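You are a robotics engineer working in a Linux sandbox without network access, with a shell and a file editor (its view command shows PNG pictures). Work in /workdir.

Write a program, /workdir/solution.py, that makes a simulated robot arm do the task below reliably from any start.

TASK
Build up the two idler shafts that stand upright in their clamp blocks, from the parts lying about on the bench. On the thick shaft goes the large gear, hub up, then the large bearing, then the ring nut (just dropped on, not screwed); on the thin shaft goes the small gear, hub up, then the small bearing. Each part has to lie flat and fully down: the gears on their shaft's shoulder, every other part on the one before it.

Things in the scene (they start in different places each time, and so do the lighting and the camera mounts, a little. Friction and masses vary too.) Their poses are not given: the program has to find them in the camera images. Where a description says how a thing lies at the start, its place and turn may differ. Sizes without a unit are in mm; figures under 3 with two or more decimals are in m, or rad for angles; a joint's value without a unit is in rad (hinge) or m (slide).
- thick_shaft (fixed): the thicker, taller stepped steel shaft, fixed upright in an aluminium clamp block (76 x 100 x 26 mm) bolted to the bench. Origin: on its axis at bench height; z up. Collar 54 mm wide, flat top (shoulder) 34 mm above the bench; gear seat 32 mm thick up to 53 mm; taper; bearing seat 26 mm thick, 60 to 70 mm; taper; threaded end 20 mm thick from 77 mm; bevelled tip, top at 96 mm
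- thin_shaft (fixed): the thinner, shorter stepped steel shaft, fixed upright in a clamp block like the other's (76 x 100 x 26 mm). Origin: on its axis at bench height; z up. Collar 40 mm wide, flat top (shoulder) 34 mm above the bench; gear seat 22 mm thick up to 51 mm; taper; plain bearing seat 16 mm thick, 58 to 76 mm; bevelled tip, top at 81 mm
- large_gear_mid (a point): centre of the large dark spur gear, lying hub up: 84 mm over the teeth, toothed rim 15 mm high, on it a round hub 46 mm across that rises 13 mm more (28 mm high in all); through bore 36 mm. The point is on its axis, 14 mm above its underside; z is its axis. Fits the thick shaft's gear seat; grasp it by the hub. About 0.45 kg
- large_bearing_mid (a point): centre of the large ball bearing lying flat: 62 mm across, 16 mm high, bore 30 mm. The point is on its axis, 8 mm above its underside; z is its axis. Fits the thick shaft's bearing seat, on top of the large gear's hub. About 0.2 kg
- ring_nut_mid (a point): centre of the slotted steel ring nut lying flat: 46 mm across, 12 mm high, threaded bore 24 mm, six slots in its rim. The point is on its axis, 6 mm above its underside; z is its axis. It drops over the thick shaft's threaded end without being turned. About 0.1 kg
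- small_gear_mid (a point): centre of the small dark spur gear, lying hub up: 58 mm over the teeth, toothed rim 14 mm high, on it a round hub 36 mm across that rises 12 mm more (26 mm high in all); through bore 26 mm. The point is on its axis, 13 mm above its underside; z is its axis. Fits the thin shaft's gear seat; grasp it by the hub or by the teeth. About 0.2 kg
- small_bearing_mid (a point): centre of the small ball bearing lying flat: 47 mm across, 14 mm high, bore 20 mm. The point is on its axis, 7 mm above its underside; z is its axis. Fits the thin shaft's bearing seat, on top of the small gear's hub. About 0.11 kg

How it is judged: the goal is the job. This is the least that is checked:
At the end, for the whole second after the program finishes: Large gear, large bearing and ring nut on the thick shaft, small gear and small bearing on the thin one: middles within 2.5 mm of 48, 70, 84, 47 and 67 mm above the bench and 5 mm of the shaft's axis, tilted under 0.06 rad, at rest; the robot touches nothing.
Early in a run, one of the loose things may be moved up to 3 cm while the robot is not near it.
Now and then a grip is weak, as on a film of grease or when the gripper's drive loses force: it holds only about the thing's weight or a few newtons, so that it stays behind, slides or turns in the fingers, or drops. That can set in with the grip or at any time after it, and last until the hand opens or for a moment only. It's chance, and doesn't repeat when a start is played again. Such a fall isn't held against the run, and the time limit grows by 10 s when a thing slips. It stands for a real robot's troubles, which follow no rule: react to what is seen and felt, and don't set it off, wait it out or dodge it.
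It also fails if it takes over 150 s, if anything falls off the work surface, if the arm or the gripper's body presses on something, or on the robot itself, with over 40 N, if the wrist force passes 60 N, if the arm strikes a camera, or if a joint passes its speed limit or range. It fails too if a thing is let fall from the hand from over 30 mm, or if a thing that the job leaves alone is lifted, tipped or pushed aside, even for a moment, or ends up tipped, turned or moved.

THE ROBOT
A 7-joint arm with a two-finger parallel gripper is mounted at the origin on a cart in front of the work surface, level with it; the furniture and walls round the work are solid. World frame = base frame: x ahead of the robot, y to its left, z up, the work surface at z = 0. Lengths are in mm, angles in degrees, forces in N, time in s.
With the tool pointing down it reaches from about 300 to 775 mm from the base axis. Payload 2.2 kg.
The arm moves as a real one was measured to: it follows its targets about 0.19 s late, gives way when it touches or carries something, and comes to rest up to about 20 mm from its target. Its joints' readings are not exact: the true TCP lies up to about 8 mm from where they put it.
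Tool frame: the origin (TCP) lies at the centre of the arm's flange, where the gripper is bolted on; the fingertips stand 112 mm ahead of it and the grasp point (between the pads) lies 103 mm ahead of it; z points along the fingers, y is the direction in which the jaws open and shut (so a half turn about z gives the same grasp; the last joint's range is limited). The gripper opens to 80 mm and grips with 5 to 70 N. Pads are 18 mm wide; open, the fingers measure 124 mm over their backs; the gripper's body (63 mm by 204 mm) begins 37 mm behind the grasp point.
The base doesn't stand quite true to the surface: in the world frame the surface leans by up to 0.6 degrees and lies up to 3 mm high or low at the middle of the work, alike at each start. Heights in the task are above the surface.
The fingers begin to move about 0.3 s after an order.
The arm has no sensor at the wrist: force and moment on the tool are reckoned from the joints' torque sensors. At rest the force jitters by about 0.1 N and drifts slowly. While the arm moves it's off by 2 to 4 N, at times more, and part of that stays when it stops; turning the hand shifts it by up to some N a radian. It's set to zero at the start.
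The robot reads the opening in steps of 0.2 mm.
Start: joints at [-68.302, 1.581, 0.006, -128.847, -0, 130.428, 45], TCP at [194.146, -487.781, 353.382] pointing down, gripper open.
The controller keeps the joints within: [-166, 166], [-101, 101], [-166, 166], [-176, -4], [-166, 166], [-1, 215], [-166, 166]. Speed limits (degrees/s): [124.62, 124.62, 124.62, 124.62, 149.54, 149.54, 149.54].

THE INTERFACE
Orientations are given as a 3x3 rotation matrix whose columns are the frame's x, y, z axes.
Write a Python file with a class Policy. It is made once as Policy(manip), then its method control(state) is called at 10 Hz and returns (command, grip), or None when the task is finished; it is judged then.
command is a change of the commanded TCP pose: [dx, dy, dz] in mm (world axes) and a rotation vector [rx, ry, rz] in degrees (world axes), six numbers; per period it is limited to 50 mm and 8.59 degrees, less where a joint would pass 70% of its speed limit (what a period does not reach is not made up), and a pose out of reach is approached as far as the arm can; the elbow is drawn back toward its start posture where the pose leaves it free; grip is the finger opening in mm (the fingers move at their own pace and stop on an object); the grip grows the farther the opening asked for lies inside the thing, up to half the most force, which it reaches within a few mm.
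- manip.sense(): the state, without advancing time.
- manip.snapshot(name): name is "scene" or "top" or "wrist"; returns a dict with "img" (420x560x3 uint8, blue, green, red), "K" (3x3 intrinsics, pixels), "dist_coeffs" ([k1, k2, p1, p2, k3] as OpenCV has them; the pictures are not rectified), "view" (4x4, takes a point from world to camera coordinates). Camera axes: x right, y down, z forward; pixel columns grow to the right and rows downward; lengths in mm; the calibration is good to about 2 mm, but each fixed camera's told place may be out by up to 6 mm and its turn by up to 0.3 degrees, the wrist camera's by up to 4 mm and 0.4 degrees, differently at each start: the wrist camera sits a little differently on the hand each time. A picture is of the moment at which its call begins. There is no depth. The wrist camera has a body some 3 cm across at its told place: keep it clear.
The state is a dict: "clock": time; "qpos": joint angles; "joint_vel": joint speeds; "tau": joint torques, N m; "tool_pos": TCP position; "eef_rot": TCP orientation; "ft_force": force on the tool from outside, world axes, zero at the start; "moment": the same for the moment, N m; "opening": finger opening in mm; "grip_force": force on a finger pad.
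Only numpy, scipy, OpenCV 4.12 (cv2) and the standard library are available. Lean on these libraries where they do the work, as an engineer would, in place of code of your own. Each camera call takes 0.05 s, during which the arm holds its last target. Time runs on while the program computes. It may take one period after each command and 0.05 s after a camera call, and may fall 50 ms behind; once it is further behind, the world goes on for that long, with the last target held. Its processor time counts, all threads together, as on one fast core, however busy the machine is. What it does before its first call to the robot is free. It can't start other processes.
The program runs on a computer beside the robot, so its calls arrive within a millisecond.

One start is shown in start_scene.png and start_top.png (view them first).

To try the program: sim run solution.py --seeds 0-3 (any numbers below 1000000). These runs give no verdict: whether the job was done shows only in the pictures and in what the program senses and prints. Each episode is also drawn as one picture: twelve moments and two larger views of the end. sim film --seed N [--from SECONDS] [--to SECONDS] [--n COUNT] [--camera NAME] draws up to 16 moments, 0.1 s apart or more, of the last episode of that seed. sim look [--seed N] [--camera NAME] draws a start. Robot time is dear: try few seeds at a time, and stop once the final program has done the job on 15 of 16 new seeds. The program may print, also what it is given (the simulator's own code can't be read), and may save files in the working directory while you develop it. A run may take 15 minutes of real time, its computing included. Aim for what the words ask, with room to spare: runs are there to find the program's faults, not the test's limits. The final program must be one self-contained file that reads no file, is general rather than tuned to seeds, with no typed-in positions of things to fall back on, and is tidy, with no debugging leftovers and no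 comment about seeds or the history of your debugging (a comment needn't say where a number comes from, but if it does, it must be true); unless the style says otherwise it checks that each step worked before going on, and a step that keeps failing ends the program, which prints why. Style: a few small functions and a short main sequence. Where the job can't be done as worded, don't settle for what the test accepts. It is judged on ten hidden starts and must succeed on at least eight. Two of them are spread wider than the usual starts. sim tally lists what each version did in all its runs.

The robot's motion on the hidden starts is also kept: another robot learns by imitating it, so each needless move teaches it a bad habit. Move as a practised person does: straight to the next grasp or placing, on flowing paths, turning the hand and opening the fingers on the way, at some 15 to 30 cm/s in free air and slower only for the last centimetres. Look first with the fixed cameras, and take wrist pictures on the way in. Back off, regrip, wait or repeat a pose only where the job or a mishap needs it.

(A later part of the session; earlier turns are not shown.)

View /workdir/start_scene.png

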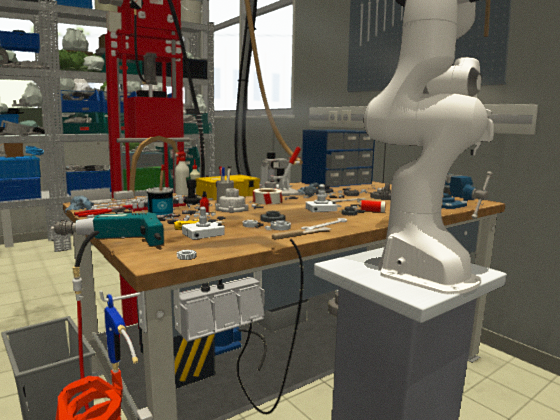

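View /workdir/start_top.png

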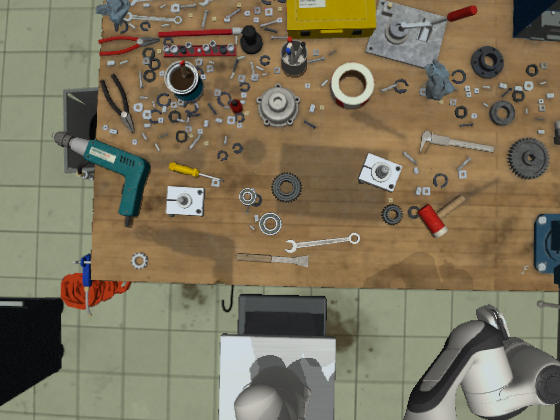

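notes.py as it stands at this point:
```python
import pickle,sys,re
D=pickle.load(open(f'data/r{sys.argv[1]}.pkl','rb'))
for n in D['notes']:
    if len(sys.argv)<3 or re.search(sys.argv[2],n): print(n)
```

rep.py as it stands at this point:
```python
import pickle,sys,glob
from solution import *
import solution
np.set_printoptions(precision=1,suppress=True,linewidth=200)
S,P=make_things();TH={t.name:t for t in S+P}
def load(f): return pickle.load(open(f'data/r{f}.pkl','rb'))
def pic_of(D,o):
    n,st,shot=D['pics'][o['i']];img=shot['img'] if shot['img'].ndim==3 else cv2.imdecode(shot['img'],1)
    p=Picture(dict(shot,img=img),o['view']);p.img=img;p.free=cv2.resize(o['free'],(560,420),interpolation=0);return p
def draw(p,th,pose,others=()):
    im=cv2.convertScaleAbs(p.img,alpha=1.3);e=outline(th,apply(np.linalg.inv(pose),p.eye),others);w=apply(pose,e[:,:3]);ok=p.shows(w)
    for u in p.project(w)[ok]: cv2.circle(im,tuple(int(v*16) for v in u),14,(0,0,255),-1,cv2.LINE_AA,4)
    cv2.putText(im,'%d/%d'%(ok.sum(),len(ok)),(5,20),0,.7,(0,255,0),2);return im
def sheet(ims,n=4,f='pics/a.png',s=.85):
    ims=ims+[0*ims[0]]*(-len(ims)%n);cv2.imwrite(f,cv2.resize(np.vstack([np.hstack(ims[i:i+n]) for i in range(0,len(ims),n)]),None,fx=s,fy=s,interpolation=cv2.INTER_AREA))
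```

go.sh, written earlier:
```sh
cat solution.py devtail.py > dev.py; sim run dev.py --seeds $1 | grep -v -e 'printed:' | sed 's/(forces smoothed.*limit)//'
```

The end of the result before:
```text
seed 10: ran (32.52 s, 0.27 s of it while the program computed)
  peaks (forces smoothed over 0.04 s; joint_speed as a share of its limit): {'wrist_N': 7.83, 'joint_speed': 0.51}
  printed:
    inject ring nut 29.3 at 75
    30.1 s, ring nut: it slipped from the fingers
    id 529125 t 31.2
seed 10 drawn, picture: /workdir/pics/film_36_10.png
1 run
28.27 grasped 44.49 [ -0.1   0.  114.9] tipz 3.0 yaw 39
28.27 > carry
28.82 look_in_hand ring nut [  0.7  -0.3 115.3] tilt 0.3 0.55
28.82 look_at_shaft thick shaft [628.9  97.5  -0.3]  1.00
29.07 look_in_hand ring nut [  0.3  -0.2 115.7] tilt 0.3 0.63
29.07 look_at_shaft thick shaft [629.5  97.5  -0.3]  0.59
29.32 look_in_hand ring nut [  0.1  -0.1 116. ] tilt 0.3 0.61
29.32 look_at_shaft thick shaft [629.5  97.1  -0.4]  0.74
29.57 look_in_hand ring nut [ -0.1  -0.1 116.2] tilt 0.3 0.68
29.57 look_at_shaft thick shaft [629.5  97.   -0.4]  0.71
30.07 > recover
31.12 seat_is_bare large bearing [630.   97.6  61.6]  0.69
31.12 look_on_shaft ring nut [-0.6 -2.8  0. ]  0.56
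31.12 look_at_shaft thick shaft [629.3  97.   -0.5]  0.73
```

```bash
cd /workdir && sed -i 's/^_AT=.*/_AT=lambda rng:106/' inj2.py; cat solution.py devtail.py inject.py inj2.py > dev.py; sim run dev.py --seeds 10;  python3 notes.py 529125 | awk '$1>28'
```

```text
seed 10: ran (38.81 s, 0.46 s of it while the program computed)
  peaks (forces smoothed over 0.04 s; joint_speed as a share of its limit): {'wrist_N': 9.12, 'joint_speed': 0.54}
  printed:
    inject ring nut 29.3 at 106
    30.0 s, ring nut: it slipped from the fingers
    id 529125 t 37.5
seed 10 drawn, picture: /workdir/pics/film_37_10.png
1 run
28.46 grasped 44.49 [ -0.3   0.  114.8] tipz 2.9 yaw 39
28.46 > carry
29.01 look_in_hand ring nut [  0.7  -0.3 115.1] tilt 0.2 0.57
29.01 look_at_shaft thick shaft [628.8  97.4  -0.4]  0.98
29.26 look_in_hand ring nut [  0.6  -0.2 115.7] tilt 0.2 0.57
29.26 look_at_shaft thick shaft [629.5  97.6  -0.4]  0.60
29.51 look_in_hand ring nut [  0.3  -0.2 116.1] tilt 0.2 0.63
29.51 look_at_shaft thick shaft [629.5  97.   -0.4]  0.74
29.76 look_in_hand ring nut [  0.3  -4.1 116.1] tilt 0.5 0.12
29.76 look_at_shaft thick shaft [629.4  97.   -0.5]  0.75
29.96 > recover
30.61 seat_is_bare large bearing [630.1  97.9  61.8]  0.91
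30.61 > find_again
31.31 > reach_for
32.26 look_at_part ring nut [ 721.5 -121.6   -0.4] tilt 0.5 0.72
32.51 look_at_part ring nut [ 722.  -121.4   -0.1] tilt 0.6 0.71
32.76 look_at_part ring nut [ 722.5 -121.5    0.1] tilt 0.5 0.69
33.01 look_at_part ring nut [ 722.9 -121.5   -0.2] tilt 0.5 0.63
33.31 > grasp
33.91 grasped 45.85 [  0.    0.  112.7] tipz 0.5 yaw 20
33.91 > carry
34.76 look_in_hand ring nut [  0.2  -0.2 113.3] tilt 0.4 0.59
35.21 look_in_hand ring nut [ -0.1  -0.1 113.7] tilt 0.4 0.59
35.21 look_at_shaft thick shaft [629.   97.8  -0.5]  0.63
35.46 look_in_hand ring nut [ -0.3  -0.  113.9] tilt 0.4 0.59
35.46 look_at_shaft thick shaft [629.   97.7  -0.5]  0.77
35.71 look_in_hand ring nut [ -0.4   0.  114. ] tilt 0.6 0.59
35.71 look_at_shaft thick shaft [628.9  97.8  -0.6]  0.81
35.81 > lower
36.51 lowered 0.08 [0.  0.8]
37.41 seat_is_bare large bearing [629.9  98.3  61.6]  0.62
37.41 look_on_shaft ring nut [-0.9  0.   0.3]  0.64
37.41 look_at_shaft thick shaft [628.9  97.6  -0.6]  0.81
```

```bash
cd /workdir && cat > ends.py <<'E'
import cv2,numpy as np,sys,glob,os
ims=[cv2.imread(max(glob.glob(f'pics/film_*_{s}.png'),key=os.path.getmtime))[675:] for s in sys.argv[1:]]
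cv2.imwrite('pics/a.png',np.vstack(ims))
E
md5sum solution.py; sim run solution.py --seeds 100-103; python3 ends.py 100 101 102 103
```

View /workdir/pics/a.png

```text
f9c74083a5e43d4774316744f3a7acc4  solution.py
seed 100: ran (34.06 s, 0.76 s of it while the program computed)
  peaks (forces smoothed over 0.04 s; joint_speed as a share of its limit): {'wrist_N': 9.25, 'joint_speed': 0.52}
  printed:
    19.8 s, small bearing: it doesn't show fully down on the shaft
    32.4 s, ring nut: it doesn't show fully down on the shaft
seed 101: ran (36.5 s, 0.3 s of it while the program computed)
  peaks (forces smoothed over 0.04 s; joint_speed as a share of its limit): {'wrist_N': 8.63, 'joint_speed': 0.52}
seed 102: ran (33.82 s, 0.27 s of it while the program computed)
  peaks (forces smoothed over 0.04 s; joint_speed as a share of its limit): {'wrist_N': 8.81, 'joint_speed': 0.5}
seed 103: ran (37.27 s, 0.42 s of it while the program computed)
  peaks (forces smoothed over 0.04 s; joint_speed as a share of its limit): {'wrist_N': 7.46, 'joint_speed': 0.49}
  printed:
    18.5 s, large bearing: it slipped from the fingers
seed 100 drawn, picture: /workdir/pics/film_41_100.png
seed 101 drawn, picture: /workdir/pics/film_41_101.png
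seed 102 drawn, picture: /workdir/pics/film_41_102.png
seed 103 drawn, picture: /workdir/pics/film_41_103.png
4 run
```

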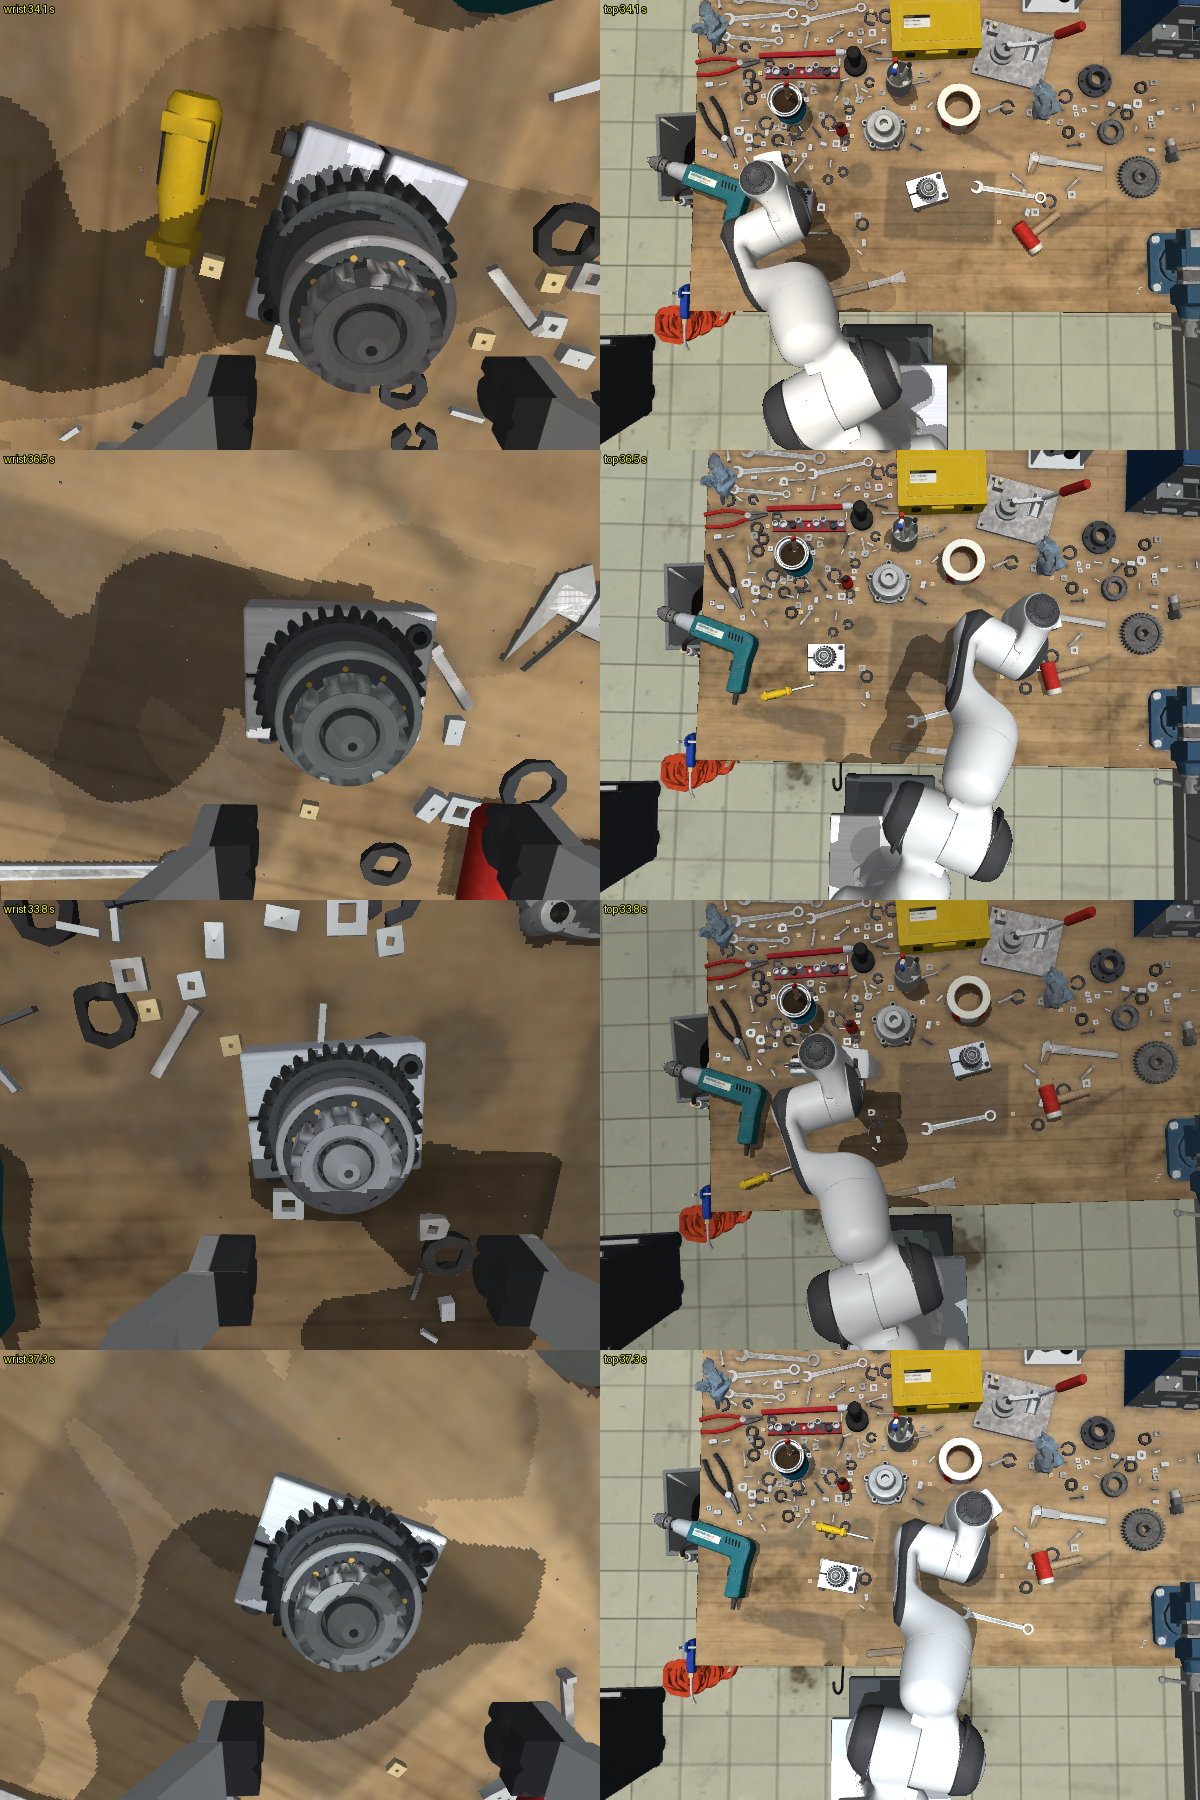

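```bash
cd /workdir && sh go.sh 100; id=$(ls -t data/r*.pkl | head -1 | tr -dc 0-9); echo $id; python3 notes.py $id | cut -c1-110
```

```text
seed 100: ran (34.4 s, 1.0 s of it while the program computed)
  peaks : {'wrist_N': 9.42, 'joint_speed': 0.52}
    19.9 s, small bearing: it doesn't show fully down on the shaft
    26.6 s, large bearing: it doesn't show fully down on the shaft
    id 562435 t 33.1
seed 100 drawn, picture: /workdir/pics/film_42_100.png
1 run
562435
0.29 find_shafts thick shaft [581.5 244.8   0. ]  0.59
0.29 find_shafts thin shaft [ 614.7 -110.     0. ]  0.68
0.36 > reach_for
1.71 look_at_part small gear [ 468.7 -217.9    0. ] tilt 0.0 0.57
1.96 look_at_part small gear [ 465.9 -219.4   -0. ] tilt 0.0 0.60
2.21 look_at_part small gear [ 466.  -219.5   -0.1] tilt 0.0 0.56
2.46 look_at_part small gear [ 465.3 -221.    -0.3] tilt 0.0 0.49
2.96 > grasp
3.56 grasped 35.41 [  0.9   0.  128.6] tipz 16.4 yaw -70
3.56 > carry
4.41 look_in_hand small gear [  1.    0.1 129. ] tilt 0.1 0.67
4.66 look_in_hand small gear [  0.7   0.1 129.3] tilt 0.1 0.68
4.66 look_at_shaft thin shaft [ 617.5 -100.    -0. ]  0.48
4.91 look_in_hand small gear [  0.7   0.2 129.4] tilt 0.1 0.69
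4.91 look_at_shaft thin shaft [ 617.3 -100.    -0. ]  0.54
5.16 look_in_hand small gear [  0.6   0.2 129.5] tilt 0.1 0.66
5.16 look_at_shaft thin shaft [ 615.7 -101.4   -0. ]  0.59
5.46 > lower
6.46 lowered -0.92 [-0.2  1.5]
7.36 look_on_shaft small gear [-0.1  0.8  0.1]  0.50
7.36 look_at_shaft thin shaft [ 614.5 -100.7    0.1]  0.64
7.36 > reach_for
8.51 look_at_part large gear [415.2 198.8   0. ] tilt 0.0 0.48
8.76 look_at_part large gear [416.  197.4  -0. ] tilt 0.0 0.63
9.01 look_at_part large gear [416.5 196.6  -0.1] tilt 0.0 0.66
9.26 look_at_part large gear [417.5 195.4  -0.3] tilt 0.0 0.48
9.76 > grasp
10.36 grasped 45.85 [ -0.8   0.  131.6] tipz 19.3 yaw -51
10.36 > carry
11.21 look_in_hand large gear [ -1.7   0.2 131.8] tilt 0.1 0.71
11.46 look_in_hand large gear [ -1.7   0.2 131.9] tilt 0.2 0.73
11.46 look_at_shaft thick shaft [584.5 254.1  -0. ]  0.51
11.71 look_in_hand large gear [ -1.7   0.2 131.9] tilt 0.2 0.75
11.71 look_at_shaft thick shaft [585.1 254.7  -0. ]  0.55
11.96 look_in_hand large gear [ -1.8   0.2 132. ] tilt 0.1 0.72
11.96 look_at_shaft thick shaft [582.5 254.8  -0.1]  0.87
12.06 > lower
13.26 lowered -0.24 [0.7 0.1]
14.16 look_on_shaft large gear [ 0.4 -0.5  0.5]  0.44
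14.16 look_at_shaft thick shaft [581.3 254.6  -0. ]  0.54
14.16 > reach_for
14.71 look_at_part small bearing [643.2  88.2   0. ] tilt 0.0 0.63
14.96 look_at_part small bearing [641.5  92.1  -0. ] tilt 0.0 0.95
15.21 look_at_part small bearing [642.   92.4  -0. ] tilt 0.0 0.55
15.46 look_at_part small bearing [641.9  93.1  -0.5] tilt 0.0 0.78
15.86 > grasp
16.46 grasped 46.99 [ -0.4   0.  114.4] tipz 1.9 yaw -13
16.46 > carry
17.31 look_in_hand small bearing [ -0.6   0.2 114.4] tilt 0.3 0.91
17.56 look_in_hand small bearing [ -0.6   0.2 114.4] tilt 0.4 0.92
17.56 look_at_shaft thin shaft [ 611.6 -104.8    0.1]  0.55
17.81 look_in_hand small bearing [ -0.6   0.2 114.5] tilt 0.4 0.92
17.81 look_at_shaft thin shaft [ 613.6 -106.1    0. ]  0.70
18.06 look_in_hand small bearing [ -0.6   0.2 114.4] tilt 0.5 0.89
18.06 look_at_shaft thin shaft [ 613.4 -104.2    0. ]  0.74
18.26 > lower
19.06 lowered -0.75 [ 0.8 -0.6]
19.96 seat_is_bare small gear [ 612.7 -103.9   34. ]  0.26
19.96 look_on_shaft small bearing [ 0.7 -0.7  1. ]  0.54
19.96 look_on_shaft small bearing [ 2.5 -1.1  4.8]  0.53
19.96 look_on_shaft small bearing [ 1.8  0.3 11.6]  0.29
19.96 look_on_shaft small bearing [ 2.8 -1.6 17.8]  0.26
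20.20 leaning [ 614.7 -104.8   62.9] [-0.7  1.4  0. ] 0.61
20.20 > recover
20.35 seat_is_bare small gear [ 610.3 -102.4   34. ]  0.23
20.35 look_on_shaft small bearing [ 0.5 -0.6 -0.7]  0.89
20.35 look_at_shaft thin shaft [ 613.5 -102.6   -0. ]  0.60
20.35 > reach_for
20.65 look_at_part large bearing [ 504.4 -105.9    0.1] tilt 0.0 0.91
20.90 look_at_part large bearing [ 498.5 -107.2    0.1] tilt 0.0 0.50
21.15 look_at_part large bearing [ 502.9 -105.2   -0.2] tilt 0.0 0.89
21.40 look_at_part large bearing [ 504.1 -104.9   -0.9] tilt 0.0 0.86
21.65 look_at_part large bearing [ 504.3 -104.8   -1.3] tilt 0.0 0.69
21.85 > grasp
22.45 grasped 62.65 [ -1.6   0.  116.7] tipz 3.5 yaw 32
22.45 > carry
23.30 look_in_hand large bearing [ -2.2   0.1 116.4] tilt 0.6 0.91
23.85 look_in_hand large bearing [ -2.1   0.1 116.3] tilt 0.6 0.95
24.20 look_in_hand large bearing [ -2.    0.1 116.3] tilt 0.6 0.91
24.20 look_at_shaft thick shaft [582.9 254.6  -0.1]  0.58
24.45 look_in_hand large bearing [ -2.1   0.1 116.3] tilt 0.7 0.93
24.45 look_at_shaft thick shaft [582.7 255.   -0.1]  0.45
24.70 look_in_hand large bearing [ -2.    0.1 116.3] tilt 0.6 0.86
24.70 look_at_shaft thick shaft [582.7 253.4  -0.1]  0.66
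24.80 > lower
25.70 lowered -0.32 [-1.   0.2]
26.60 seat_is_bare large gear [582.8 253.7  34. ]  0.28
26.60 look_on_shaft large bearing [-1.4  0.5  1. ]  0.60
26.60 look_on_shaft large bearing [-2.  -0.2  4.3]  0.51
26.60 look_on_shaft large bearing [-0.6  1.8 12.2]  0.30
26.65 look_on_shaft large bearing [-2.3 -0.2 18. ]  0.27
26.65 look_on_shaft large bearing [-3.1 -3.8 24.7]  0.25
26.65 look_on_shaft large bearing [-0.6 -1.9 29.3]  0.19
27.00 leaning [585.5 252.9  88.2] [-20.9  15.1   0. ] 0.40
27.00 > recover
27.15 seat_is_bare large gear [582.4 256.9  33.9]  0.22
27.15 look_on_shaft large bearing [-1.4  0.6 -0.3]  0.87
27.15 look_at_shaft thick shaft [582.3 252.6  -0.1]  0.55
27.15 > reach_for
27.85 look_at_part ring nut [481.2 102.3   0. ] tilt 0.0 0.52
28.10 look_at_part ring nut [481.4 102.6   0.1] tilt 0.0 0.68
28.35 look_at_part ring nut [481.1 104.2   0. ] tilt 0.0 0.57
28.60 look_at_part ring nut [481.6 105.4  -0. ] tilt 0.0 0.66
29.00 > grasp
29.60 grasped 45.17 [ -0.7   0.  115.2] tipz 3.2 yaw 101
29.60 > carry
30.45 look_in_hand ring nut [ -1.7  -0.2 115.5] tilt 0.4 0.53
30.70 look_in_hand ring nut [ -2.2  -0.1 116. ] tilt 0.4 0.64
30.70 look_at_shaft thick shaft [584.9 253.5  -0.1]  0.55
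30.95 look_in_hand ring nut [ -2.5   0.  116.3] tilt 0.3 0.68
30.95 look_at_shaft thick shaft [585.  255.1  -0.1]  0.62
31.20 look_in_hand ring nut [ -2.5   0.1 116.4] tilt 0.6 0.58
31.20 look_at_shaft thick shaft [584.6 252.3  -0.1]  0.50
31.60 > lower
32.10 lowered -0.82 [ 1.3 -0.7]
33.00 seat_is_bare large bearing [585.5 252.1  62.5]  0.45
33.00 look_on_shaft ring nut [ 0.4 -1.2  1.2]  0.47
33.00 look_at_shaft thick shaft [584.4 251.3  -0.1]  0.69
```

```bash
cd /workdir && cat > t_cal.py <<'E'
from rep import *
ims=[]
for i in sys.argv[1:]:
    D=load(i);n,st,shot=[p for p in D['pics'] if p[0]=='wrist'][0];img=shot['img'] if shot['img'].ndim==3 else cv2.imdecode(shot['img'],1)
    told=frame(st['tool_pos']);told[:3,:3]=st['eef_rot']
    p=Picture(dict(shot,img=img),shot['view']@told);pads=frame([0,0,108.3]);inner,outer=st['opening']/2,st['opening']/2+8.5
    edges = np.vstack([line((8, side * a, 0), (8, side * b, z), 15) for side in (1, -1) for a, b, z in ((inner + 1, outer + 2, 0), (outer, outer, -14))])
    p0=search(p,pads,edges,5.25,.75,5.25);pose,m=refine(p,p0,edges,[2,2,2,.003,.003,.003])
    print(i,m,(p0-pads)[:3,3],(pose-pads)[:3,3],p.eye,shot['dist_coeffs']*100,shot['K'][0])
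    im=cv2.resize(cv2.convertScaleAbs(img,alpha=1.5),None,fx=2,fy=2,interpolation=cv2.INTER_CUBIC)
    for ps,c in((pads,(0,255,0)),(pose,(0,0,255))):
        for u in p.project(apply(ps,edges[:,:3])): cv2.circle(im,tuple(int((2*v+.5)*16) for v in u),20,c,-1,cv2.LINE_AA,4)
    ims.append(im[520:])
sheet(ims,1,s=1)
E
python3 t_cal.py 562435 529125 517517
```

View /workdir/pics/a.png

```text
562435 0.8333333333333334 [-2.2 -0.8  0. ] [-2.  -0.9 -0.2] [ 76.8 -20.1  20.7] [-0.3  0.   0.   0.   0. ] [381.8   0.  280.2]
529125 0.9833333333333333 [-2.2 -2.2  2.2] [-1.9 -2.7  2.2] [ 76.8 -20.1  20.7] [-0.3  0.   0.   0.   0. ] [381.8   0.  280.2]
517517 0.7833333333333333 [ 0.   1.5 -0.8] [ 0.4  1.5 -1.5] [ 76.8 -20.1  20.7] [-0.3  0.   0.   0.   0. ] [381.8   0.  280.2]
```

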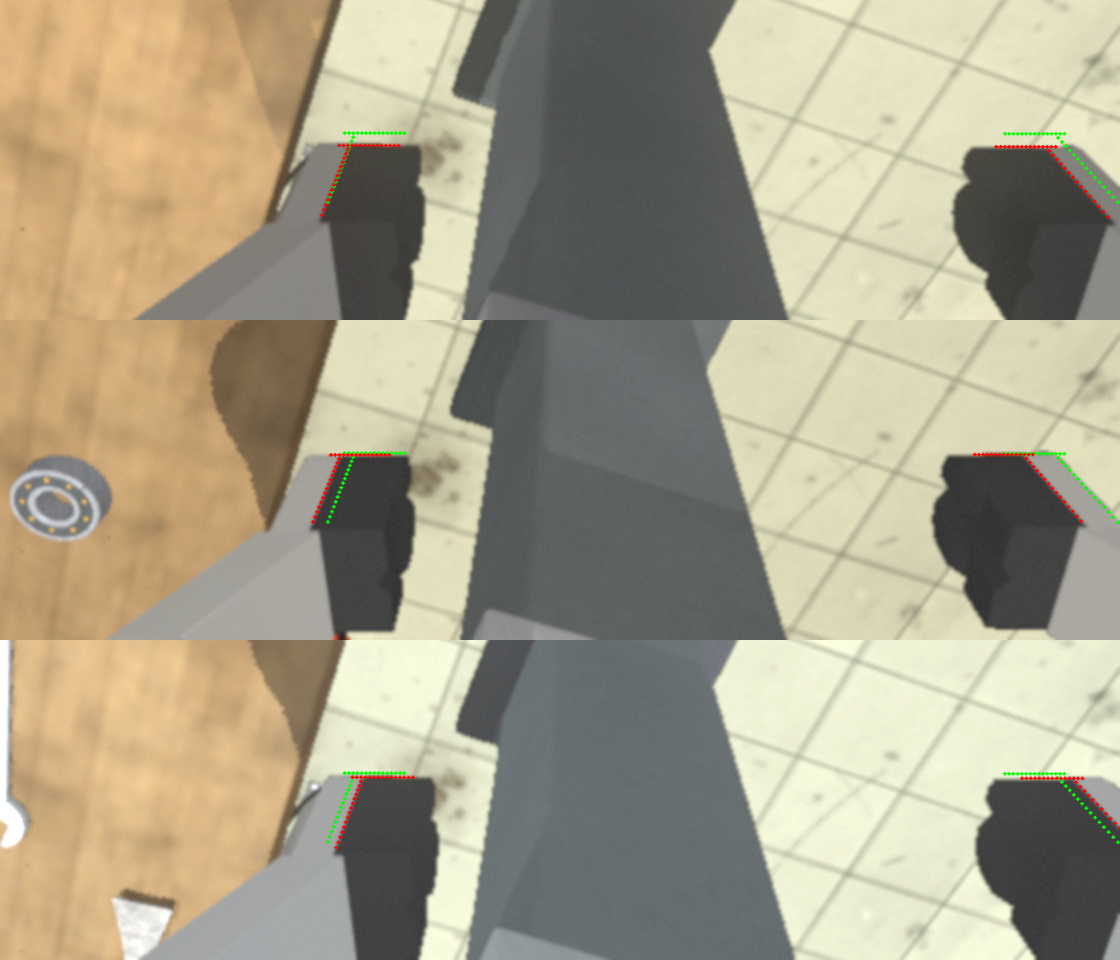

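```bash
cd /workdir && cat > t_free.py <<'E'
from rep import *
for i in sys.argv[1:]:
    D=load(i);print(i)
    for o in D['obs']:
        if o['who'] not in('look_at_part','look_at_shaft'): continue
        th=TH[o['name']];p=pic_of(D,o);oth=[(TH[n],h) for n,h in o['others']];pose=o['pose'];st=D['pics'][o['i']][1]
        for _ in range(4): pose,m=locate(p,th,pose,0,[4,4,5,.02,.02,.02*(th.kind=='shaft')],oth)
        print('%.2f'%st['clock'],o['name'][:9],o['pose'][:3,3],'%.2f ->'%o['m'],pose[:3,3],np.degrees(pose[:2,2]),'%.2f'%m,'qd',st['joint_vel'].round())
E
python3 t_free.py 562435; python3 t_free.py 529125 | head -24
```

```text
562435
1.66 small gea [ 468.7 -217.9    0. ] 0.57 -> [ 468.8 -217.8   -0.5] [-0.3  0.5] 0.53 qd [23. 10.  7. 14. -0. -3. 30.]
1.91 small gea [ 465.9 -219.4   -0. ] 0.60 -> [ 465.6 -217.3   -4. ] [ 0.2 -0.1] 0.72 qd [ 16.  14.   0.   9. -14.   0.  22.]
2.16 small gea [ 466.  -219.5   -0.1] 0.56 -> [ 465.1 -217.3   -4.7] [0.1 0.1] 0.66 qd [11. 18. -2. -7. -6. 28. 14.]
2.41 small gea [ 465.3 -221.    -0.3] 0.49 -> [ 464.3 -220.    -2.9] [ 0.5 -0.5] 0.58 qd [  5.  25. -11.   0.  -7.  22.  -0.]
4.61 thin shaf [ 617.5 -100.    -0. ] 0.48 -> [ 617.3 -102.5    3.1] [-0.5 -0.2] 0.50 qd [ 18.  21.   1.  32.  -0. -13.  19.]
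4.86 thin shaf [ 617.3 -100.    -0. ] 0.54 -> [616.8 -99.7  -1. ] [-0.8 -0.7] 0.60 qd [ 15.  19.   0.  29.  -6. -10.  18.]
5.11 thin shaf [ 615.7 -101.4   -0. ] 0.59 -> [ 616.1 -102.3    0.6] [-0.6  0.7] 0.62 qd [ 8.  9.  0. 15. -0. -5.  8.]
7.31 thin shaf [ 614.5 -100.7    0.1] 0.64 -> [ 614.2 -101.2    3.2] [ 1.2 -1. ] 0.70 qd [  0. -26.   0.   0.   4. -27.  -3.]
8.46 large gea [415.2 198.8   0. ] 0.48 -> [414.4 199.   -0.9] [-0.3  1.6] 0.60 qd [ 21. -15.   9. -21.   0.   6.  28.]
8.71 large gea [416.  197.4  -0. ] 0.63 -> [415.2 198.2  -1.6] [ 0.6 -0. ] 0.67 qd [ 13.  -5.   5. -11.   0.   9.  21.]
8.96 large gea [416.5 196.6  -0.1] 0.66 -> [415.9 197.   -2. ] [0.2 0.2] 0.68 qd [ 13.  22.  -0.  -4. -28.  25.  34.]
9.21 large gea [417.5 195.4  -0.3] 0.48 -> [416.7 195.4  -3.1] [0.2 1.1] 0.50 qd [  3.  35. -13.   7.  -9.  26.  -0.]
11.41 thick sha [584.5 254.1  -0. ] 0.51 -> [584.9 254.8  -1.4] [ 0.1 -0. ] 0.57 qd [ -0.  35.  -3.  49.  -0. -18.  -4.]
11.66 thick sha [585.1 254.7  -0. ] 0.55 -> [584.4 254.9  -0.4] [0.1 0.2] 0.69 qd [  4.  25.  -5.  40.   0. -14.   0.]
11.91 thick sha [582.5 254.8  -0.1] 0.87 -> [582.5 254.8  -0.3] [0.2 0. ] 0.91 qd [ 3. 11. -0. 18.  0. -7.  0.]
14.11 thick sha [581.3 254.6  -0. ] 0.54 -> [581.7 254.7   3.2] [ 0.9 -0.5] 0.73 qd [ -0. -24.  -0.   0.   3. -26.  -2.]
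14.66 small bea [643.2  88.2   0. ] 0.63 -> [643.6  88.4   1.7] [-0.2 -0.2] 0.64 qd [-31.   0.  -0.   0.   0.   0. -66.]
14.91 small bea [641.5  92.1  -0. ] 0.95 -> [641.4  92.1  -0.4] [ 0.1 -0. ] 0.93 qd [ -9.   2.   2.   1.  -0.   0. -58.]
15.16 small bea [642.   92.4  -0. ] 0.55 -> [641.8  92.5  -0.1] [ 0.1 -0.3] 0.59 qd [-10.  30.  -0.  10.   0.  24. -21.]
15.41 small bea [641.9  93.1  -0.5] 0.78 -> [641.2  93.2  -2. ] [-0.1  0.4] 0.85 qd [  3.  18.   0.   6.  -7.   8. -10.]
17.51 thin shaf [ 611.6 -104.8    0.1] 0.55 -> [ 614.  -107.6    2. ] [0.2 0.2] 0.76 qd [-19.  -5.  -5. -11.   5.  -0. -24.]
17.76 thin shaf [ 613.6 -106.1    0. ] 0.70 -> [ 613.8 -106.8    1.3] [0.6 1.2] 0.72 qd [-16.  -4.  -3.  -5.   3.   6. -21.]
18.01 thin shaf [ 613.4 -104.2    0. ] 0.74 -> [ 613.  -104.2   -0.6] [ 0.4 -0.2] 0.80 qd [ -8.  -1.  -2.  -2.   1.   0. -11.]
20.30 thin shaf [ 613.5 -102.6   -0. ] 0.60 -> [ 612.8 -102.9   -2. ] [0.3 0.1] 0.95 qd [-0.  1.  0. -3.  0.  0.  0.]
20.60 large bea [ 504.4 -105.9    0.1] 0.91 -> [ 505.6 -106.     1. ] [-0.3  0.4] 0.93 qd [ -7.  -2.   7.  -0.  -5.   0. -49.]
20.85 large bea [ 498.5 -107.2    0.1] 0.50 -> [ 499.1 -107.5    1.8] [0.7 0.6] 0.60 qd [-12. -38.   5. -41.  -3.   0. -47.]
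21.10 large bea [ 502.9 -105.2   -0.2] 0.89 -> [ 502.  -105.4   -1.6] [ 0.3 -0.1] 0.88 qd [ -8. -10.   7. -46.  -5.  41. -65.]
21.35 large bea [ 504.1 -104.9   -0.9] 0.86 -> [ 503.5 -105.3   -2.5] [0.4 0.3] 0.94 qd [ -2.  23.  -0.  -2.  -7.  24. -15.]
21.60 large bea [ 504.3 -104.8   -1.3] 0.69 -> [ 504.  -105.1   -2.1] [0.5 0.5] 0.71 qd [ -1.  26.  -0.   6.  -4.  19. -13.]
24.15 thick sha [582.9 254.6  -0.1] 0.58 -> [582.8 254.6  -0.9] [0.  0.1] 0.61 qd [ 25.  19.   3.  33.  -5. -14.  31.]
24.40 thick sha [582.7 255.   -0.1] 0.45 -> [581.8 254.2   3.3] [1.3 0.8] 0.62 qd [16. 15. -0. 22. -1. -9. 16.]
24.65 thick sha [582.7 253.4  -0.1] 0.66 -> [581.3 253.4   0. ] [1.3 0.1] 0.67 qd [ 8. 12. -1. 19. -2. -6.  8.]
27.10 thick sha [582.3 252.6  -0.1] 0.55 -> [581.7 251.7  -1.3] [0.3 0.5] 0.81 qd [ 1.  0. -1. -1.  0.  0.  0.]
27.80 ring nut [481.2 102.3   0. ] 0.52 -> [482.6 104.3   3.6] [0.2 0.4] 0.58 qd [-20. -30.   3. -54.   4.  22. -68.]
28.05 ring nut [481.4 102.6   0.1] 0.68 -> [482.  103.7   2.9] [0.1 0.3] 0.66 qd [-11. -17.   1. -26.   1.  11. -63.]
28.30 ring nut [481.1 104.2   0. ] 0.57 -> [481.  103.5  -1.9] [ 0.2 -0.1] 0.58 qd [ -7.   7.   0. -21.   0.  30. -62.]
28.55 ring nut [481.6 105.4  -0. ] 0.66 -> [481.7 105.1  -0.6] [-0.2  0.4] 0.64 qd [ -0.  31.  -0.   3. -15.  27. -20.]
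30.65 thick sha [584.9 253.5  -0.1] 0.55 -> [585.3 253.4  -1. ] [-0.7  0.1] 0.64 qd [ 17.  27.   0.  41.  -0. -15.  18.]
30.90 thick sha [585.  255.1  -0.1] 0.62 -> [584.3 254.3   4.4] [-0.9  1. ] 0.67 qd [ 12.  27.  -0.  39.  -4. -13.  12.]
31.15 thick sha [584.6 252.3  -0.1] 0.50 -> [585.  251.4  -1.6] [-0.2  0.7] 0.56 qd [ 6. 13. -0. 22. -1. -8.  5.]
32.95 thick sha [584.4 251.3  -0.1] 0.69 -> [584.5 251.5   1.4] [-0.5  0.6] 0.72 qd [  0. -18.  -0.   0.   2. -17.  -1.]
529125
1.51 small gea [ 486.2 -390.9   -0.1] 0.70 -> [ 486.4 -390.4   -2. ] [0.2 0.1] 0.71 qd [25. 18.  2. 23. -7. -7. 19.]
1.76 small gea [ 486.5 -390.9   -0.1] 0.66 -> [ 486.3 -390.7   -1.5] [-0.1 -0.1] 0.68 qd [14. 14.  0. 22. -0. -6. 11.]
2.01 small gea [ 486.7 -391.1   -0.1] 0.69 -> [ 486.4 -391.    -0.8] [ 0.1 -0.2] 0.68 qd [11. 28. -3. 13. -7. 10. 12.]
2.26 small gea [ 487.2 -391.3   -0.2] 0.72 -> [ 486.6 -391.    -1.2] [ 0.2 -0.4] 0.71 qd [-0. 22. -4.  5.  0. 19.  0.]
4.01 thin shaf [ 595.2 -327.    -0.1] 0.70 -> [ 595.2 -326.1   -1.4] [ 0.1 -0.4] 0.88 qd [ 14. -11.  -0.   1.   4. -14.   5.]
4.26 thin shaf [ 595.2 -327.3   -0.1] 0.78 -> [ 594.9 -326.7   -1.6] [ 0.2 -0.2] 0.84 qd [ 19.  11.   0.  23.  -0. -11.  21.]
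4.51 thin shaf [ 595.3 -327.3   -0.2] 0.87 -> [ 595.  -327.    -1.4] [ 0.  -0.2] 0.89 qd [ 8. 14.  0. 21. -0. -8.  7.]
6.71 thin shaf [ 595.6 -327.5   -0.3] 0.67 -> [ 594.6 -327.    -1.2] [ 0.3 -0.3] 0.92 qd [  1. -23.  -0.   0.   2. -24.  -1.]
7.66 small bea [ 380.  -179.2    0.1] 0.95 -> [ 380.5 -179.4    0.8] [0.1 0. ] 0.96 qd [  3. -28.  -0. -47.   1.  18.   2.]
7.91 small bea [ 379.7 -179.     0.1] 0.97 -> [ 379.8 -179.1    0.3] [-0.   0.1] 0.97 qd [  3. -14.   1. -39.  -0.  31. -31.]
8.16 small bea [ 379.6 -178.9    0.1] 0.97 -> [ 379.6 -178.9   -0. ] [-0.1 -0.1] 0.96 qd [  0.   4.   0. -27.   0.  32.  -8.]
8.41 small bea [ 379.4 -178.8   -0.2] 0.98 -> [ 379.3 -178.8   -0.5] [-0.2 -0.2] 0.98 qd [  5.  33.  -7.   1. -11.  32.  -0.]
10.96 thin shaf [ 595.  -327.5   -0.3] 0.74 -> [ 594.6 -327.6   -2. ] [ 0.2 -0.3] 0.90 qd [ -0.  28.  -0.  47.  -0. -21.  -1.]
11.21 thin shaf [ 595.1 -327.7   -0.4] 0.80 -> [ 594.6 -327.4   -1.7] [ 0.1 -0.3] 0.89 qd [ -2.  23.  -1.  39.  -0. -16.  -3.]
13.21 thin shaf [ 594.8 -327.7   -0.5] 0.72 -> [ 594.3 -327.5   -1.3] [ 0.3 -0.2] 0.94 qd [ -0. -21.   0.  -0.   0. -19.   0.]
15.41 large gea [474.3 279.1   0. ] 0.73 -> [474.3 279.1   0. ] [ 0.2 -0. ] 0.72 qd [26.  5.  3.  8. -2.  0. 30.]
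15.66 large gea [474.4 279.1   0. ] 0.78 -> [474.3 279.1  -0.1] [ 0.1 -0.1] 0.80 qd [15. 16. -0. 10. -9.  0. 24.]
15.91 large gea [474.6 279.1   0. ] 0.76 -> [474.4 279.   -0.4] [0.2 0. ] 0.74 qd [ 14.  28. -12.   1. -12.  32.  13.]
18.21 thick sha [629.4  97.5  -0. ] 0.80 -> [629.5  96.3  -1.4] [-0.1  0.4] 0.91 qd [-15.  16.  -8.  29.   6. -13. -29.]
18.46 thick sha [629.1  97.6  -0.1] 0.78 -> [629.   97.2  -1. ] [0.1 0.2] 0.83 qd [-13.  15.  -5.  20.   2.  -7. -19.]
18.71 thick sha [629.1  97.6  -0.1] 0.83 -> [629.1  97.6  -0.5] [-0.  -0.4] 0.83 qd [-6.  7. -2. 14.  2. -6. -9.]
20.91 thick sha [629.4  97.6  -0.2] 0.75 -> [629.   97.5  -0.3] [0.4 0.1] 0.80 qd [ -0. -24.  -0.  -0.   0. -24.   0.]
21.26 large bea [534.9   7.7   0.2] 0.98 -> [535.3   8.2   0.9] [ 0.  -0.2] 0.98 qd [-17. -27.   1. -39.   0.   8. -73.]
```

```bash
cd /workdir && cat > t_v.py <<'E'
from rep import *
ims=[]
for i,ts in(('562435',[15.16,19.91,20.30,20.85,24.4,26.55]),('517517',[2.98,10.43,12.03])):
    D=load(i)
    for t in ts:
        o=min([o for o in D['obs'] if o['who']!='find_shafts'],key=lambda o:abs(D['pics'][o['i']][1]['clock']-t));ims.append(cv2.convertScaleAbs(pic_of(D,o).img,alpha=1.4))
    print({k:v for k,v in D['pics'][5][2].items() if k!='img'}.keys())
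sheet(ims,3,s=1)
E
python3 t_v.py
```

View /workdir/pics/a.png

```text
dict_keys(['K', 'dist_coeffs', 'view'])
dict_keys(['K', 'dist_coeffs', 'view'])
```

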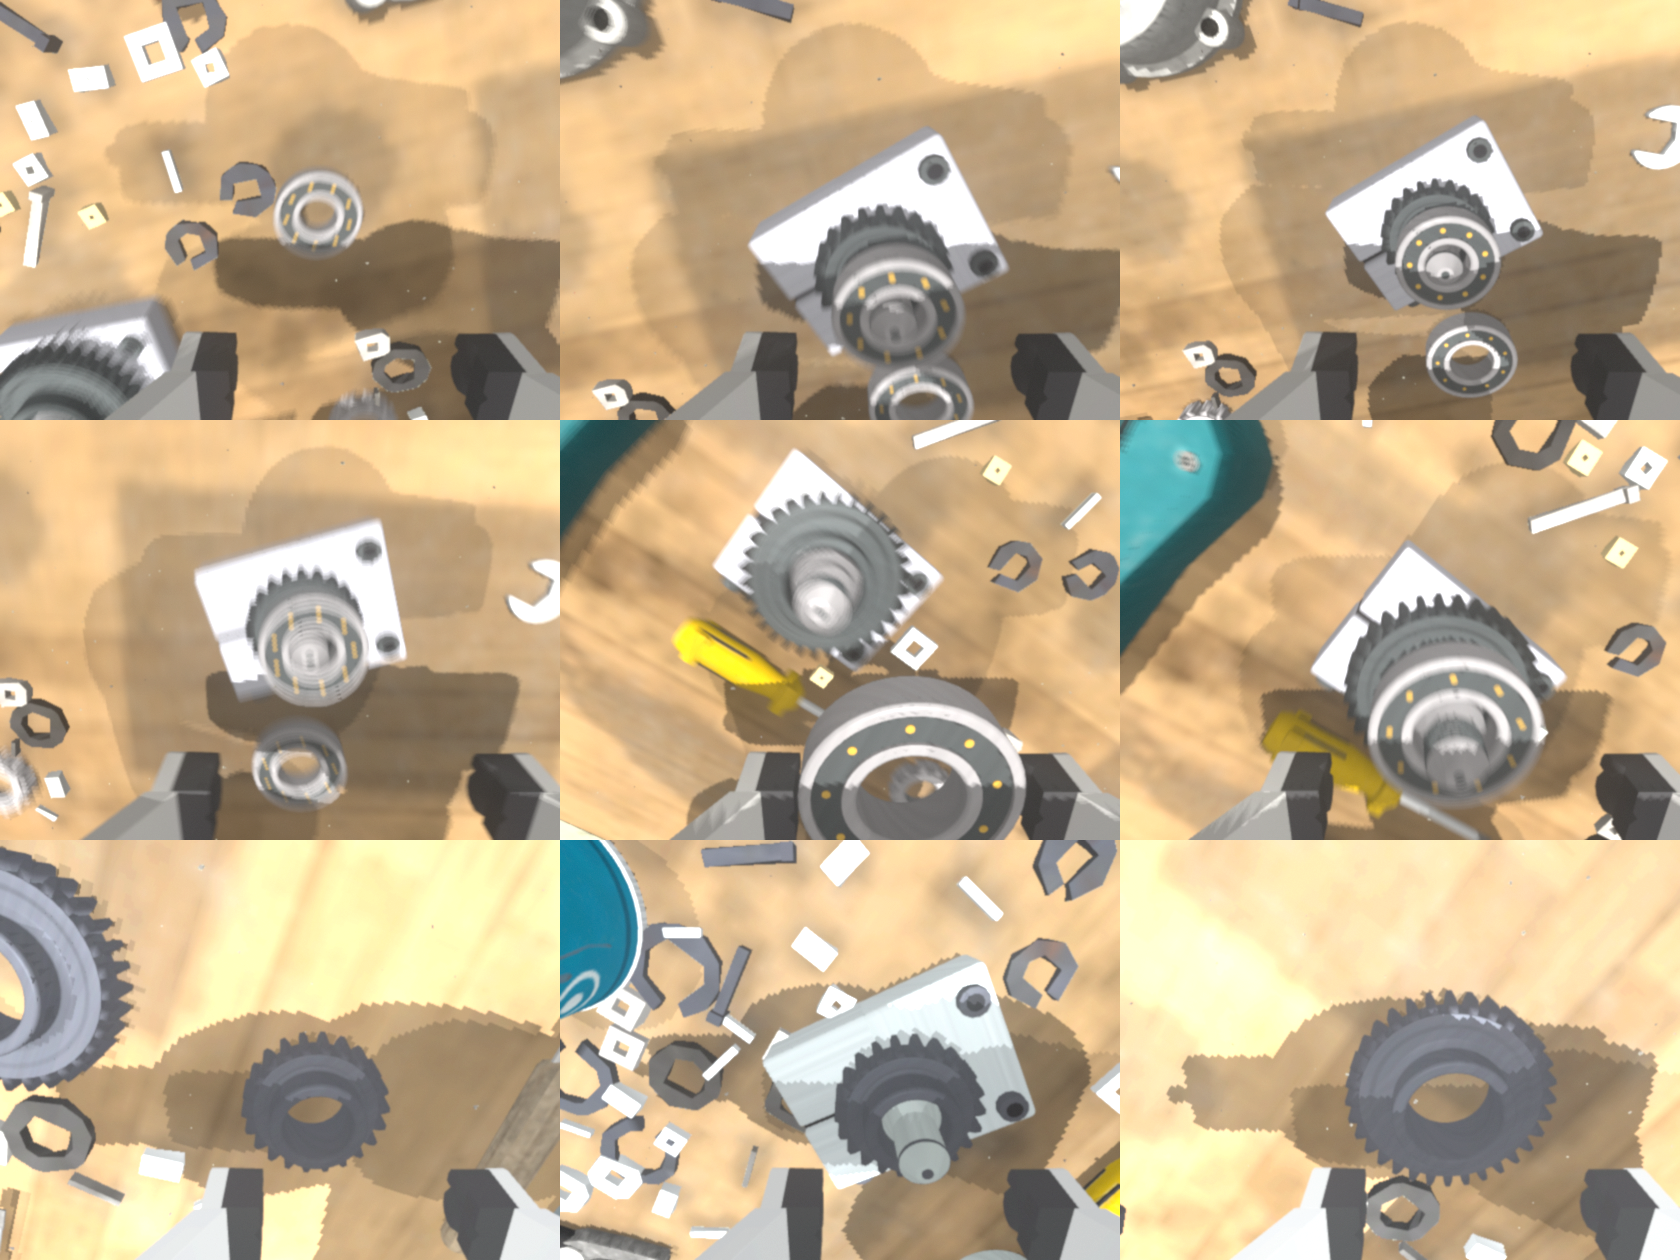

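```bash
cd /workdir && cat > t_lag.py <<'E'
from rep import *
def fk(q):
    T=BASE
    for l,a in zip(LINKS,np.radians(q)+JOINT_OFFSETS): T=T@l@frame([0,0,0],[0,0,a])
    return T@frame([0,0,0],[0,0,-np.pi/4])
for i in '562435 537766 522982 542362 534099 530007 525482 545830 547466 517517 529125'.split():
    D=load(i);out=[]
    os=[o for o in D['obs'] if o['who'] in('look_at_part','look_at_shaft') and o['m']>.4][:45]
    for lag in (0,.004,.008,.012,.016,.02):
        ms=[];res={}
        for o in os:
            st=D['pics'][o['i']][1];view=o['view']@fk(st['qpos'])@np.linalg.inv(fk(st['qpos']-lag*st['joint_vel']))
            th=TH[o['name']];p=pic_of(D,dict(o,view=view));pose,m=locate(p,th,o['pose'],3,o['spread'],[(TH[n],h) for n,h in o['others']]);ms.append(m)
            if th.kind=='shaft':res.setdefault(th.name,[]).append(pose[:2,3])
        out.append('%.3f/%.2f'%(np.mean(ms),np.mean([np.linalg.norm(np.std(v,0)) for v in res.values()])))
    print(i,*out)
E
python3 t_lag.py
```

```text
562435 0.635/2.45 0.636/2.10 0.638/1.74 0.637/1.61 0.642/1.32 0.634/1.17
537766 0.805/0.74 0.803/0.88 0.783/1.28 0.758/1.81 0.732/2.26 0.688/2.63
522982 0.801/0.73 0.803/0.79 0.788/1.20 0.770/1.79 0.745/2.23 0.722/2.86
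542362 0.825/1.75 0.821/1.81 0.810/2.00 0.786/2.28 0.742/2.48 0.720/3.05
534099 0.768/1.40 0.759/1.25 0.749/1.42 0.722/1.63 0.706/1.87 0.660/2.24
530007 0.814/0.71 0.811/0.76 0.800/1.19 0.788/1.69 0.762/2.25 0.718/2.51
525482 0.774/0.90 0.773/0.69 0.763/0.83 0.750/1.29 0.744/1.55 0.711/2.08
545830 0.677/2.98 0.665/2.26 0.671/1.73 0.670/1.30 0.666/1.04 0.660/1.07
547466 0.837/1.11 0.826/1.02 0.812/1.17 0.802/1.49 0.762/1.96 0.719/2.13
517517 0.783/1.09 0.778/1.24 0.771/1.51 0.757/1.85 0.726/2.15 0.685/2.47
529125 0.786/0.48 0.768/0.79 0.753/1.43 0.737/2.01 0.724/2.69 0.654/3.13
```

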